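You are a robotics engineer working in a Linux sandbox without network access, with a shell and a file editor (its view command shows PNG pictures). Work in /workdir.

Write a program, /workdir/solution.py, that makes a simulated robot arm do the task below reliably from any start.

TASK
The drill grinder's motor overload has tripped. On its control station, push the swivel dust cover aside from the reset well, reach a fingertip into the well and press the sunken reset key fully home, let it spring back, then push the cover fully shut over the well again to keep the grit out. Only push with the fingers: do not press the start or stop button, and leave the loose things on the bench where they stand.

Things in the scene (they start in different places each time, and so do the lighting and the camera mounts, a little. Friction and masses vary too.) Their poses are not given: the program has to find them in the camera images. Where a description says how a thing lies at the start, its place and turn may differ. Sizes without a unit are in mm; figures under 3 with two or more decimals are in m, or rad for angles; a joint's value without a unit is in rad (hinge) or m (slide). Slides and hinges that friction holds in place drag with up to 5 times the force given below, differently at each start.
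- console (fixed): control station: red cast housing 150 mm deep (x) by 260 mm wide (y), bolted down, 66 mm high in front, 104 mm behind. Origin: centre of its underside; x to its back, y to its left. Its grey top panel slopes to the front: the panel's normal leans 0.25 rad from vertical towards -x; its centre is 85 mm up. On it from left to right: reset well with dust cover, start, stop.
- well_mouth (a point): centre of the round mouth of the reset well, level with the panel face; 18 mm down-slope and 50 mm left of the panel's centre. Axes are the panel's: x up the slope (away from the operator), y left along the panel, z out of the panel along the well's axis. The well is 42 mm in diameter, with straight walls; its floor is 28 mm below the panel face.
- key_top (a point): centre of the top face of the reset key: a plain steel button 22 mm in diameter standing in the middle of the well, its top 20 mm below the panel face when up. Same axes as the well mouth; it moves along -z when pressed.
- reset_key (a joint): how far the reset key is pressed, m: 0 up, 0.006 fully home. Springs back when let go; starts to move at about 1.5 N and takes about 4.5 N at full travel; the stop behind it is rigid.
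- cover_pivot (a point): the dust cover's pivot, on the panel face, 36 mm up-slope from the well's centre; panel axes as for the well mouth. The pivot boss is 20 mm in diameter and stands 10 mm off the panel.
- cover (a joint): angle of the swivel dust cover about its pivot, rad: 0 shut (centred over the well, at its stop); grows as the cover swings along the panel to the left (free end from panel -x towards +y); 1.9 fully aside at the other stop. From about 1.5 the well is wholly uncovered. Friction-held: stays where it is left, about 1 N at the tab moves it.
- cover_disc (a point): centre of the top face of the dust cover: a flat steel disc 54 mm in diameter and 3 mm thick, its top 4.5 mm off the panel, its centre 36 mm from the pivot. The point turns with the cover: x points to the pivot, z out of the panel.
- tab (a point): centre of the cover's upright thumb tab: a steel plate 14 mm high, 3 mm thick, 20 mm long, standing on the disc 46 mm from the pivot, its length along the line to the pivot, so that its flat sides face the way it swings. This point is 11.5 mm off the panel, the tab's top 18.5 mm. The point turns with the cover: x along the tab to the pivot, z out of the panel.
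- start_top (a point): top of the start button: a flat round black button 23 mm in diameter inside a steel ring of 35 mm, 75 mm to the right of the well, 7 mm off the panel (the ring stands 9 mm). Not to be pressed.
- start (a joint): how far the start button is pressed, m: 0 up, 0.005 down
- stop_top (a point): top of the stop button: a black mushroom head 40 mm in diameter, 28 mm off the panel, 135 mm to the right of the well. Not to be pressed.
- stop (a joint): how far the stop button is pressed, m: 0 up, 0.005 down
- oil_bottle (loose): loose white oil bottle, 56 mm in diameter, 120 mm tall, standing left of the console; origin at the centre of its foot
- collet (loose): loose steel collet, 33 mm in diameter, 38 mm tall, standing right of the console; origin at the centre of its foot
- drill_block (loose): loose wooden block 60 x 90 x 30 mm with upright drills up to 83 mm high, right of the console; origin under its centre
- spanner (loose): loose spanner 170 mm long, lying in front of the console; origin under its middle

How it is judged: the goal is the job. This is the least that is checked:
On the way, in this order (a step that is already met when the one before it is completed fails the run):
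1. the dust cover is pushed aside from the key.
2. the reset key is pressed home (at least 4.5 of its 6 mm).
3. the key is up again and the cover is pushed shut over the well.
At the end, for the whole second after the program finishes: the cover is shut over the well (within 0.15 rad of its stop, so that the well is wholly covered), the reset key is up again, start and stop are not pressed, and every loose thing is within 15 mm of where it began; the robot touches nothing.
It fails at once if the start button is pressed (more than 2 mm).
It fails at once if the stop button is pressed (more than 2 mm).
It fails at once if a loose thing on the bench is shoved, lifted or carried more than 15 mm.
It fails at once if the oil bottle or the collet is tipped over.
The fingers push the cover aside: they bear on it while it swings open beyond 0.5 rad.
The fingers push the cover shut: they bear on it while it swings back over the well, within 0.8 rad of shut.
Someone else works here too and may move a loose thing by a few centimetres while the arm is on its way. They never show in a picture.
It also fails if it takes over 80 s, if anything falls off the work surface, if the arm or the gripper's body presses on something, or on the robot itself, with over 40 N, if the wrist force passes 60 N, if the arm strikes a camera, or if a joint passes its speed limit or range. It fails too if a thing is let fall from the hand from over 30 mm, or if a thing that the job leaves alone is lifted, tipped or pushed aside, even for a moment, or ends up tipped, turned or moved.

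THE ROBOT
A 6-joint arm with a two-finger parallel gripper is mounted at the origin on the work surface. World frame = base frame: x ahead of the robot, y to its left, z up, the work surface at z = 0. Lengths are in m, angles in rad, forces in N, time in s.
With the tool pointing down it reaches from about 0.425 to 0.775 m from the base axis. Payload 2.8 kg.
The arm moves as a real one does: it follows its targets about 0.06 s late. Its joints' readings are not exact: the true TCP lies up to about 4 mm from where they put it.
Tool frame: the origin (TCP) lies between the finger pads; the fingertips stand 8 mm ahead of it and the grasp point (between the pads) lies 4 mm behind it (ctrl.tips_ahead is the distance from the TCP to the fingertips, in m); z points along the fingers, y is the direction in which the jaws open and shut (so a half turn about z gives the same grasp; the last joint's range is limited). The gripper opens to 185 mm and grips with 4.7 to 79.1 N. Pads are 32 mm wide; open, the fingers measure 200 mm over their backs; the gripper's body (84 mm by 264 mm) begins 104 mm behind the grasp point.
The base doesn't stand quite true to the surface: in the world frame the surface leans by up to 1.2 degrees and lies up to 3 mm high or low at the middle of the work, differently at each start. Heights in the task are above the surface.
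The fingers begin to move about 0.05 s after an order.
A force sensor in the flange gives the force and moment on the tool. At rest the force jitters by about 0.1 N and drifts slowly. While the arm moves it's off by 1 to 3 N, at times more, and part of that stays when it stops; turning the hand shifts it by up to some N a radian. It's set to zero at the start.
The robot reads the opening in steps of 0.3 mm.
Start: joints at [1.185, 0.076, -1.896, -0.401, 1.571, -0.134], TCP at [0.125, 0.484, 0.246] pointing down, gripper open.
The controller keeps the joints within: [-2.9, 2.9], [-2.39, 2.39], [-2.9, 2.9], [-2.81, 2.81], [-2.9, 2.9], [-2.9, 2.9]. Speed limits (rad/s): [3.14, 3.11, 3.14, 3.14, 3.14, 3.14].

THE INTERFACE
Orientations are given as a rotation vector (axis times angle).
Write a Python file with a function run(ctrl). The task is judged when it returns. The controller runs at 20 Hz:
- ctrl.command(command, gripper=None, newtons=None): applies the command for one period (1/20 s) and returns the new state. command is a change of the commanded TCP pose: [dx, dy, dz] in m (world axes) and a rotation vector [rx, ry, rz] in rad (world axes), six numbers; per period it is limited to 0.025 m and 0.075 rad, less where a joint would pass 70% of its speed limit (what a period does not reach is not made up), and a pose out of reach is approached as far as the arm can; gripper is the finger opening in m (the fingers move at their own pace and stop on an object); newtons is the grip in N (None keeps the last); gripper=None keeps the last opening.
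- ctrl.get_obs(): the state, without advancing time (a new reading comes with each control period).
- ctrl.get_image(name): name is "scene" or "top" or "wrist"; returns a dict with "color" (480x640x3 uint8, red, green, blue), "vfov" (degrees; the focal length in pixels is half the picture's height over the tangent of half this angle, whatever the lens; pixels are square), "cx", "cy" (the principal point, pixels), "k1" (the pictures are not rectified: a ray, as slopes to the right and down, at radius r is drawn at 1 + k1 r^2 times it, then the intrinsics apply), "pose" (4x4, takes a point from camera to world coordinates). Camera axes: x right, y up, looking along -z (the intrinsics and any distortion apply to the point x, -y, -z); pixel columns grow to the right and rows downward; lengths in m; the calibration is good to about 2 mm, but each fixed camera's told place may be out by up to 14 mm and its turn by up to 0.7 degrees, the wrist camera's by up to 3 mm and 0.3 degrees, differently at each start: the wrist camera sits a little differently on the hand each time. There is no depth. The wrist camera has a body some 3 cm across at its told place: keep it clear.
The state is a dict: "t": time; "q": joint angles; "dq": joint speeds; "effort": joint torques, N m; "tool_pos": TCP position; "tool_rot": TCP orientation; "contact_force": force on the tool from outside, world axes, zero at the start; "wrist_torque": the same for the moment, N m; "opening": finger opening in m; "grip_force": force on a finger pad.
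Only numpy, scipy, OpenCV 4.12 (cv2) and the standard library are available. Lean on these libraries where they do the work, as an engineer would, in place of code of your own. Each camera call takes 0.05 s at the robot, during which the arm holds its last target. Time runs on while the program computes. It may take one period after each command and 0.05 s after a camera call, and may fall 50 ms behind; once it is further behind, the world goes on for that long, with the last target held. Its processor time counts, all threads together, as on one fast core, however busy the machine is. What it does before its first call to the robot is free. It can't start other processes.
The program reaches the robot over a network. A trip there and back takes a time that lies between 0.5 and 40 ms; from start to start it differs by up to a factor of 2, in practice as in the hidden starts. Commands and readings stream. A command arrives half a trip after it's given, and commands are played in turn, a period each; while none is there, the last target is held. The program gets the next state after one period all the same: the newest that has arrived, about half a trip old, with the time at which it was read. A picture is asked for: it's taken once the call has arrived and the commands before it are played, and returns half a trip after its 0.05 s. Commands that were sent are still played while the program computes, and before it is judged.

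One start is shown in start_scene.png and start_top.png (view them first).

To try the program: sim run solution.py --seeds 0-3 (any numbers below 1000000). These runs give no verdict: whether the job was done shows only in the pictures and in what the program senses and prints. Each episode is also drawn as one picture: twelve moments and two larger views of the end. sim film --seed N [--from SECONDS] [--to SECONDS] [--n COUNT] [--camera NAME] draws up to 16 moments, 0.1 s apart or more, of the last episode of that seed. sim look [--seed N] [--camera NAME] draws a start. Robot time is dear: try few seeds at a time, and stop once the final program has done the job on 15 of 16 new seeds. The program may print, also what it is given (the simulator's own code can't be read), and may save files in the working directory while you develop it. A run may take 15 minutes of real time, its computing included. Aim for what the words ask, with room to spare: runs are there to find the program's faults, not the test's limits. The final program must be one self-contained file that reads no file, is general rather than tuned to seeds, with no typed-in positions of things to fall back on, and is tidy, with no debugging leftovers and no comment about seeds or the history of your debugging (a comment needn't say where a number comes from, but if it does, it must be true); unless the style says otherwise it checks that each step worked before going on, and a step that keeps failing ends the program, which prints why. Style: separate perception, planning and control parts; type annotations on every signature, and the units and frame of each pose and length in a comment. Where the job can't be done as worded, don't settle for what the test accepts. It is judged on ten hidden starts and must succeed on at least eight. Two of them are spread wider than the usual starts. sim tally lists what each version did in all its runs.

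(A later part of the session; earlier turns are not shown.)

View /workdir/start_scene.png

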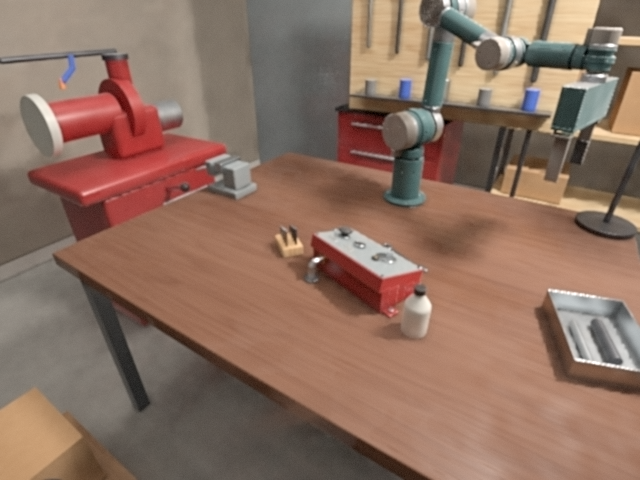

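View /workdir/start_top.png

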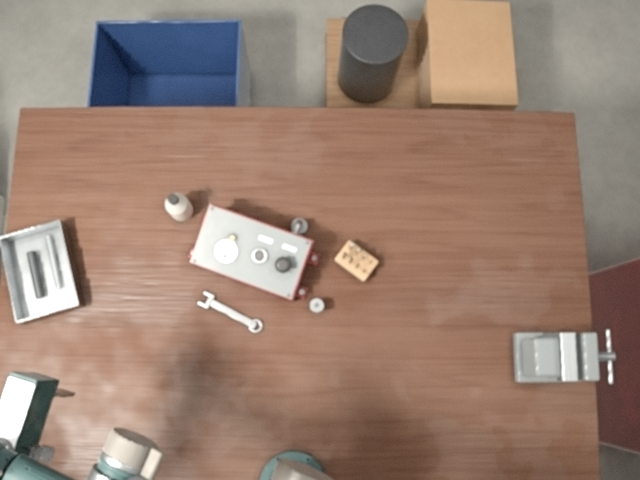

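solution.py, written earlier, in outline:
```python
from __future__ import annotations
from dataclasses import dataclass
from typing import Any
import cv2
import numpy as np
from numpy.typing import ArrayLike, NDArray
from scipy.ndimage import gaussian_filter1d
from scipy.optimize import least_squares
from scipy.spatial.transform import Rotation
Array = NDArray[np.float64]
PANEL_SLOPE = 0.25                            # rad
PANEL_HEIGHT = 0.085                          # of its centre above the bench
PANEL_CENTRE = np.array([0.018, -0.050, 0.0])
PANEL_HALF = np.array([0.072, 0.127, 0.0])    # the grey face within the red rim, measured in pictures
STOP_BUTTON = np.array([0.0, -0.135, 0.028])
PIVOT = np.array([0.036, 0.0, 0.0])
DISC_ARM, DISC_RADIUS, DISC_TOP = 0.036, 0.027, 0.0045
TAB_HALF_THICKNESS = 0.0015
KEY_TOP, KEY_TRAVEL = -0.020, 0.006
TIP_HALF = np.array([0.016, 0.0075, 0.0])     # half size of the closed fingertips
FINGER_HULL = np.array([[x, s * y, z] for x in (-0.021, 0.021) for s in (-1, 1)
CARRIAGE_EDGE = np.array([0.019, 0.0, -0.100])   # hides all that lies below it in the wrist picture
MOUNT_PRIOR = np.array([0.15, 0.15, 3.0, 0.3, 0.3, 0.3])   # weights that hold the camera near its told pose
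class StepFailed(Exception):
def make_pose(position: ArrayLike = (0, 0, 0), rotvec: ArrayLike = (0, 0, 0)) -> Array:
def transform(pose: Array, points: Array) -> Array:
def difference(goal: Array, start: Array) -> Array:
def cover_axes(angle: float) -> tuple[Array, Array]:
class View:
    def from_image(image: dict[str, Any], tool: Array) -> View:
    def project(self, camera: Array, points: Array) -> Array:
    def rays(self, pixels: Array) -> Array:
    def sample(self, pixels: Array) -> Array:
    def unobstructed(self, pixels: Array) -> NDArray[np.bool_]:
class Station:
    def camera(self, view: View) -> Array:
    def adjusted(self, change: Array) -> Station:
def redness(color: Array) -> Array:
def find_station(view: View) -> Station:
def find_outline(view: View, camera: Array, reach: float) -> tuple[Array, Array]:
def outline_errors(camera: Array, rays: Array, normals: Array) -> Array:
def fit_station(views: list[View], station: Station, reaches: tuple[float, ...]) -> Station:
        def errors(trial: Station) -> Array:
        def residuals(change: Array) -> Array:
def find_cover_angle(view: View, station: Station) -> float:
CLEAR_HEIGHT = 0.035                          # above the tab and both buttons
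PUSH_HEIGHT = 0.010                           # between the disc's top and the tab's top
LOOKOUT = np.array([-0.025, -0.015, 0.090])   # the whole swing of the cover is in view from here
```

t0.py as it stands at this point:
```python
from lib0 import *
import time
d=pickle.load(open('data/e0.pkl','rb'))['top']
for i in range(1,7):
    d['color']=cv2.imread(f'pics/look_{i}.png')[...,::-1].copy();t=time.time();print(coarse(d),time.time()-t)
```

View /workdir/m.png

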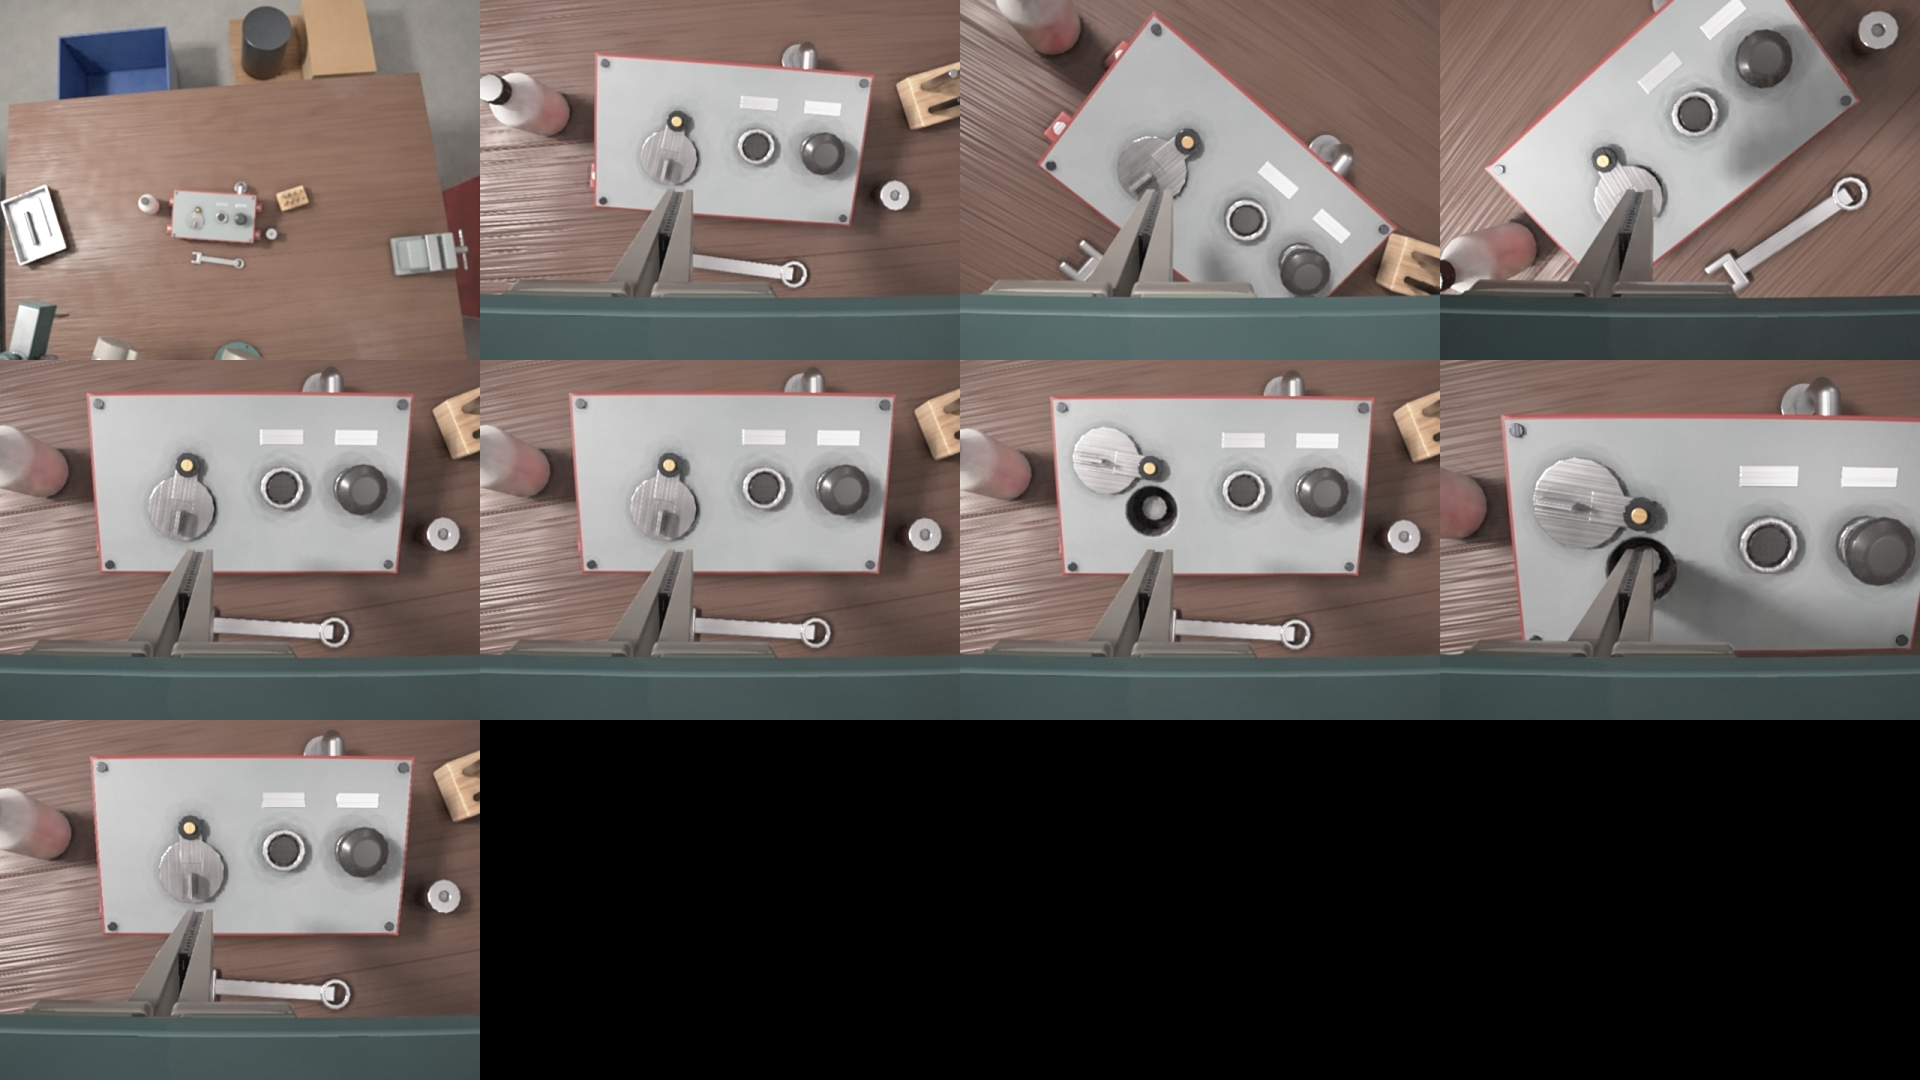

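```bash
cd /workdir; cat > t4.py <<'E'
import pickle,numpy as np
from solution import *
np.set_printoptions(precision=2,suppress=True,linewidth=200)
L,I=pickle.load(open('data/r_3110211.pkl','rb'))
o=I[0][2];p=np.array(o['tool_pos'])
for i,(c,o,n,st,g) in enumerate(L):
    p=p+c[:3]
    if i%12==0 and st: print(round(o['t'],1),n[1],(st[0][:3,:3].T@(o['tool_pos']-p))*1e3,(st[0][:3,:3].T@(g[:3,3]-p))*1e3,o['q'][2].round(2))
E
python3 t4.py; time (for s in $(seq 10 49); do sim look --seed $s --camera top; done | tail -1)
cat > t5.py <<'E'
import pickle,cv2,numpy as np,glob
import solution as S
from solution import *
d=pickle.load(open('data/e0.pkl','rb'))['top'];T=[]
for k,s in enumerate(range(10,50)):
    im=cv2.imread(f'pics/look_{8+k}.png');d['color']=im[...,::-1];v=View.from_image(d,np.eye(4))
    try:
        st=find_station(v)
        c=v.project(v.camera,transform(st.panel,PANEL_CENTRE+PANEL_HALF*np.array([[1,1,0],[1,-1,0],[-1,-1,0],[-1,1,0]])))
        cv2.polylines(im,[c.astype(np.int32)],True,(0,255,0));cv2.circle(im,tuple(v.project(v.camera,st.panel[:3,3]).astype(int)),3,(255,0,0),-1)
    except StepFailed as e: print(s,e)
    im=im[100:480,130:480].copy();cv2.putText(im,str(s),(5,25),0,1,(0,255,255),2);T.append(cv2.resize(im,None,fx=.7,fy=.7,interpolation=cv2.INTER_AREA))
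cv2.imwrite('m.png',np.vstack([np.hstack(T[i:i+8]) for i in range(0,40,8)]))
E
python3 t5.py
```

View /workdir/m.png

```text
0.6 follow [-0.45  0.17  0.15] [-0.45  0.17  0.14] -1.9
1.2 follow [-13.26   7.7    5.2 ] [-9.54  5.14  3.02] -1.96
1.8 follow [-14.28  17.09   6.01] [-10.19  11.55   3.45] -2.15
2.4 follow [-5.21 16.57  3.47] [-4.1  11.66  1.76] -2.35
3.0 follow [-0.1   4.74  1.27] [-0.38  3.8   0.33] -2.48
3.7 follow [ 1.5  -0.01  5.49] [-0.19 -0.19  1.79] -2.49
4.3 follow [ 0.76 -0.58  7.86] [-0.42 -0.41  3.89] -2.54
4.9 rest [0.69 0.12 1.05] [0. 0. 0.] -2.56
5.6 follow [0.35 0.54 0.85] [0. 0. 0.] -2.56
6.2 follow [0.29 0.53 0.81] [0. 0. 0.] -2.56
6.8 follow [0.27 0.52 0.84] [0. 0. 0.] -2.56
7.4 follow [0.25 0.52 0.85] [0. 0. 0.] -2.56
8.0 follow [ 0.33  0.51 -0.21] [ 0.39  0.08 -0.31] -2.56
8.6 follow [ 3.59  1.05 -1.37] [ 1.4   0.28 -1.12] -2.59
9.2 follow [1.99 0.65 0.28] [ 0.24  0.05 -0.18] -2.62
10.0 rest [-1.54  0.23  0.47] [0. 0. 0.] -2.62
10.7 follow [-7.38  3.1   5.64] [-4.73  1.35  3.72] -2.57
11.2 follow [-0.63  0.85  0.74] [-0.32  0.09  0.26] -2.46
11.8 follow [2.7  0.75 6.42] [0.   0.   3.12] -2.46
12.4 follow [0.15 0.41 0.7 ] [0.  0.  0.3] -2.46
13.1 follow [0.27 0.49 1.19] [0.  0.  0.3] -2.46
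13.7 rest [0.04 0.52 1.22] [0. 0. 0.] -2.46
14.2 follow [-0.1  -0.17 -4.37] [-0.   -0.05 -3.19] -2.46
14.8 follow [ 8.15 -1.33  1.25] [ 3.87 -1.52 -0.05] -2.47
15.4 follow [ 4.43 -0.29  2.11] [ 2.29 -0.9  -0.03] -2.65
16.1 follow [-0.11  1.2   1.61] [0.03 0.45 1.08] -2.66
16.6 follow [0.29 0.29 2.76] [0.03 0.45 2.08] -2.67
17.2 rest [0.26 0.38 0.57] [0.03 0.45 0.51] -2.67
17.9 follow [-1.67 -1.93 -0.43] [-0.21 -0.81  0.51] -2.66
18.4 follow [-1.97 -1.65  0.46] [-1.23 -1.18  0.51] -2.6
19.1 follow [-2.29 -0.21  0.71] [-1.75 -0.2   0.51] -2.52
19.6 follow [-1.13  1.49  1.12] [-0.85  0.5   0.51] -2.45
20.2 follow [0.37 1.41 1.11] [0.22 0.37 0.48] -2.44
20.9 follow [ 0.79  0.22 -2.82] [-0.43  0.5  -2.34] -2.44
21.4 follow [ 5.16  5.82 -1.39] [ 2.    2.52 -1.65] -2.44
22.1 follow [ 4.75  5.61 -2.69] [ 2.68  3.23 -2.4 ] -2.58
22.7 follow [-0.31  0.14  3.08] [-0.6   0.07  1.9 ] -2.62
23.3 follow [-6.43 -3.09  2.48] [-1.36 -0.38  3.57] -2.59
23.9 follow [1.71 0.78 6.24] [0.03 0.45 3.05] -2.57
24.5 rest [0.82 1.9  0.63] [0.03 0.45 0.51] -2.57
25.1 settle [ 0.47 -0.31  0.6 ] [0.11 0.19 0.13] -2.58
25.7 settle [ 1.3  -0.48  1.98] [ 0.96 -0.34  1.43] -2.58
26.4 follow [-0.93  0.57  0.8 ] [0.42 0.33 1.7 ] -2.58
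27.0 follow [-0.09  0.98  1.85] [0.42 0.33 2.32] -2.57
27.6 follow [0.21 0.59 1.56] [0.42 0.33 2.05] -2.57
28.2 rest [0.33 0.36 0.71] [0.42 0.33 1.43] -2.57
28.8 follow [0.38 0.47 1.1 ] [0.42 0.33 1.68] -2.57
29.4 follow [0.35 0.46 1.13] [0.42 0.33 1.68] -2.56
30.0 follow [0.35 0.47 1.13] [0.42 0.33 1.68] -2.56
30.6 rest [0.44 0.5  1.12] [0.42 0.33 1.43] -2.56
31.2 follow [ 1.07  0.48 -0.7 ] [0.42 0.33 1.03] -2.56
31.8 follow [0.85 0.16 0.25] [0.42 0.33 1.03] -2.57
32.4 follow [ 0.58 -0.11 -3.84] [ 0.4   0.34 -1.9 ] -2.57
33.0 follow [-1.49  0.27  0.  ] [0.42 0.33 1.21] -2.57
33.6 follow [-5.85 -4.79  2.48] [-4.41 -3.51  1.43] -2.43
34.2 rest [0.83 0.79 1.35] [0.42 0.33 1.43] -2.26
34.8 follow [1.05 1.39 3.47] [0.42 0.33 3.07] -2.26
35.4 follow [0.23 0.47 1.12] [0.42 0.33 1.77] -2.27
36.0 settle [-0.57  0.16 -0.81] [0.09 0.19 0.2 ] -2.27
36.6 follow [ 1.8  -1.02  0.53] [ 0.35 -0.01 -0.52] -2.27
37.2 follow [3.07 0.14 0.8 ] [ 1.35  0.25 -0.52] -2.32
37.8 follow [3.17 2.71 1.19] [ 1.45  1.24 -0.52] -2.4
38.4 follow [0.95 4.53 1.12] [ 0.57  1.71 -0.52] -2.49
39.0 follow [-0.65  2.7   0.95] [-0.2   1.03 -0.52] -2.54
39.6 rest [-1.03  1.27  0.93] [-0.38  0.19 -0.52] -2.55
40.2 follow [-0.99  1.67  0.92] [-0.36  0.49 -0.52] -2.55
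40.8 follow [-1.13  1.87  0.88] [-0.38  0.49 -0.52] -2.56
41.4 follow [-0.99  1.4   0.65] [-0.28 -0.74 -0.72] -2.56
42.0 follow [-0.14  0.3  -3.82] [-0.23  0.49 -3.26] -2.55
42.6 follow [ 4.35  4.65 -4.44] [ 1.38  1.94 -4.27] -2.56
43.2 follow [3.24 2.16 2.2 ] [-0.16  0.41 -0.99] -2.61
picture: /workdir/pics/look_47.png

real	0m49.531s
user	0m0.919s
sys	0m0.160s
```

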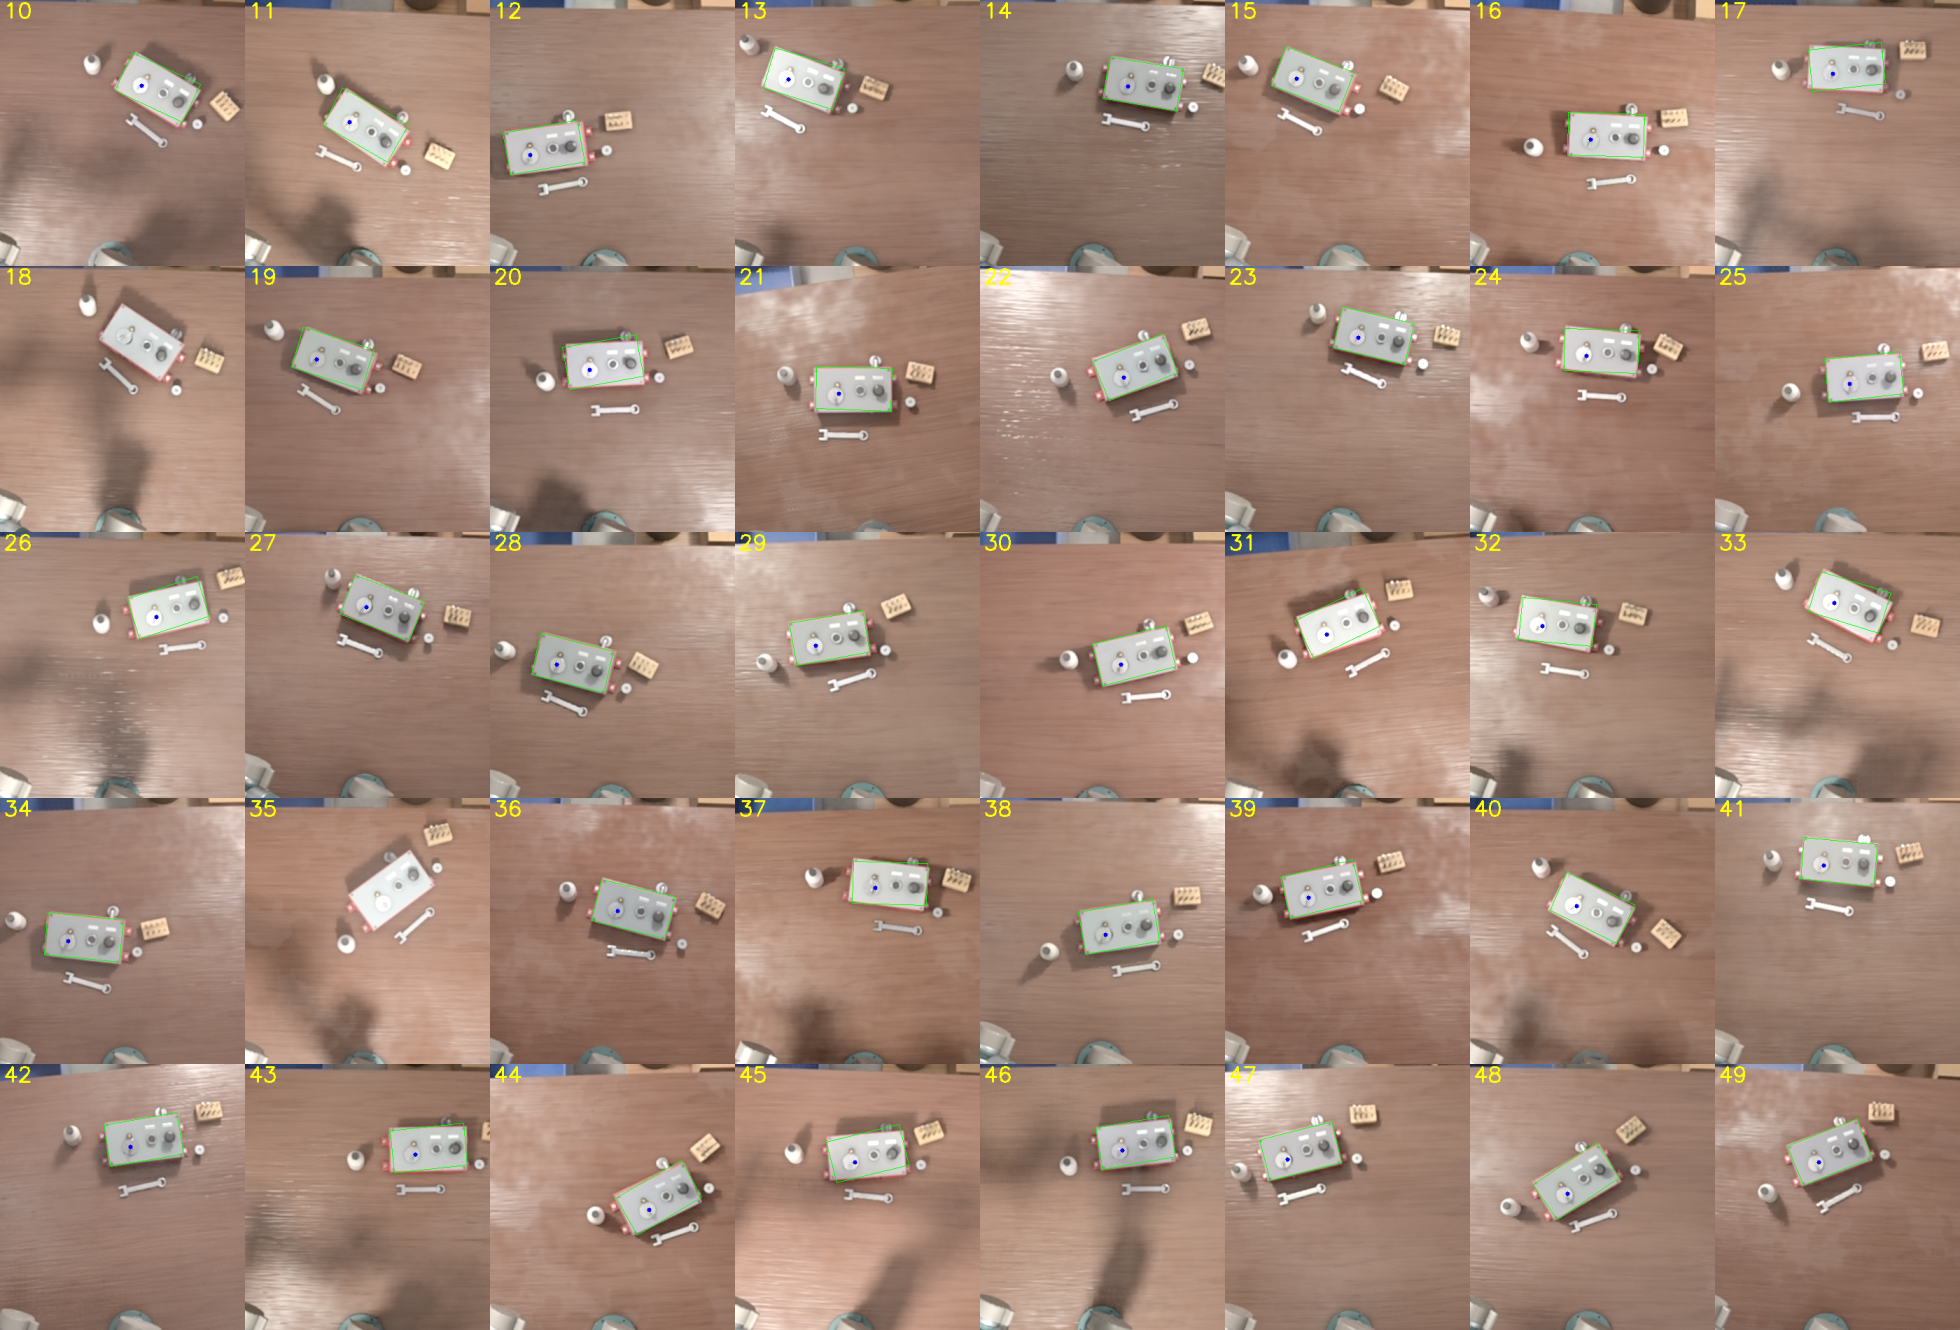

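```bash
cd /workdir; cat > t6.py <<'E'
import pickle,cv2,numpy as np
from solution import *
d=pickle.load(open('data/e0.pkl','rb'))['top'];T=[]
for s in (18,35):
    im=cv2.imread(f'pics/look_{s-2}.png');d['color']=im[...,::-1];v=View.from_image(d,np.eye(4))
    st=find_station(v);print(st.panel[:3,3])
    c=v.project(v.camera,transform(st.panel,PANEL_CENTRE+PANEL_HALF*np.array([[1,1,0],[1,-1,0],[-1,-1,0],[-1,1,0]])))
    cv2.polylines(im,[c.astype(np.int32)],True,(0,255,0));T.append(im)
cv2.imwrite('m.png',np.hstack(T))
E
python3 t6.py
```

View /workdir/m.png

```text
[0.49526599 0.57917373 0.08054673]
[ 0.1934218  -0.57568482  0.08054673]
```

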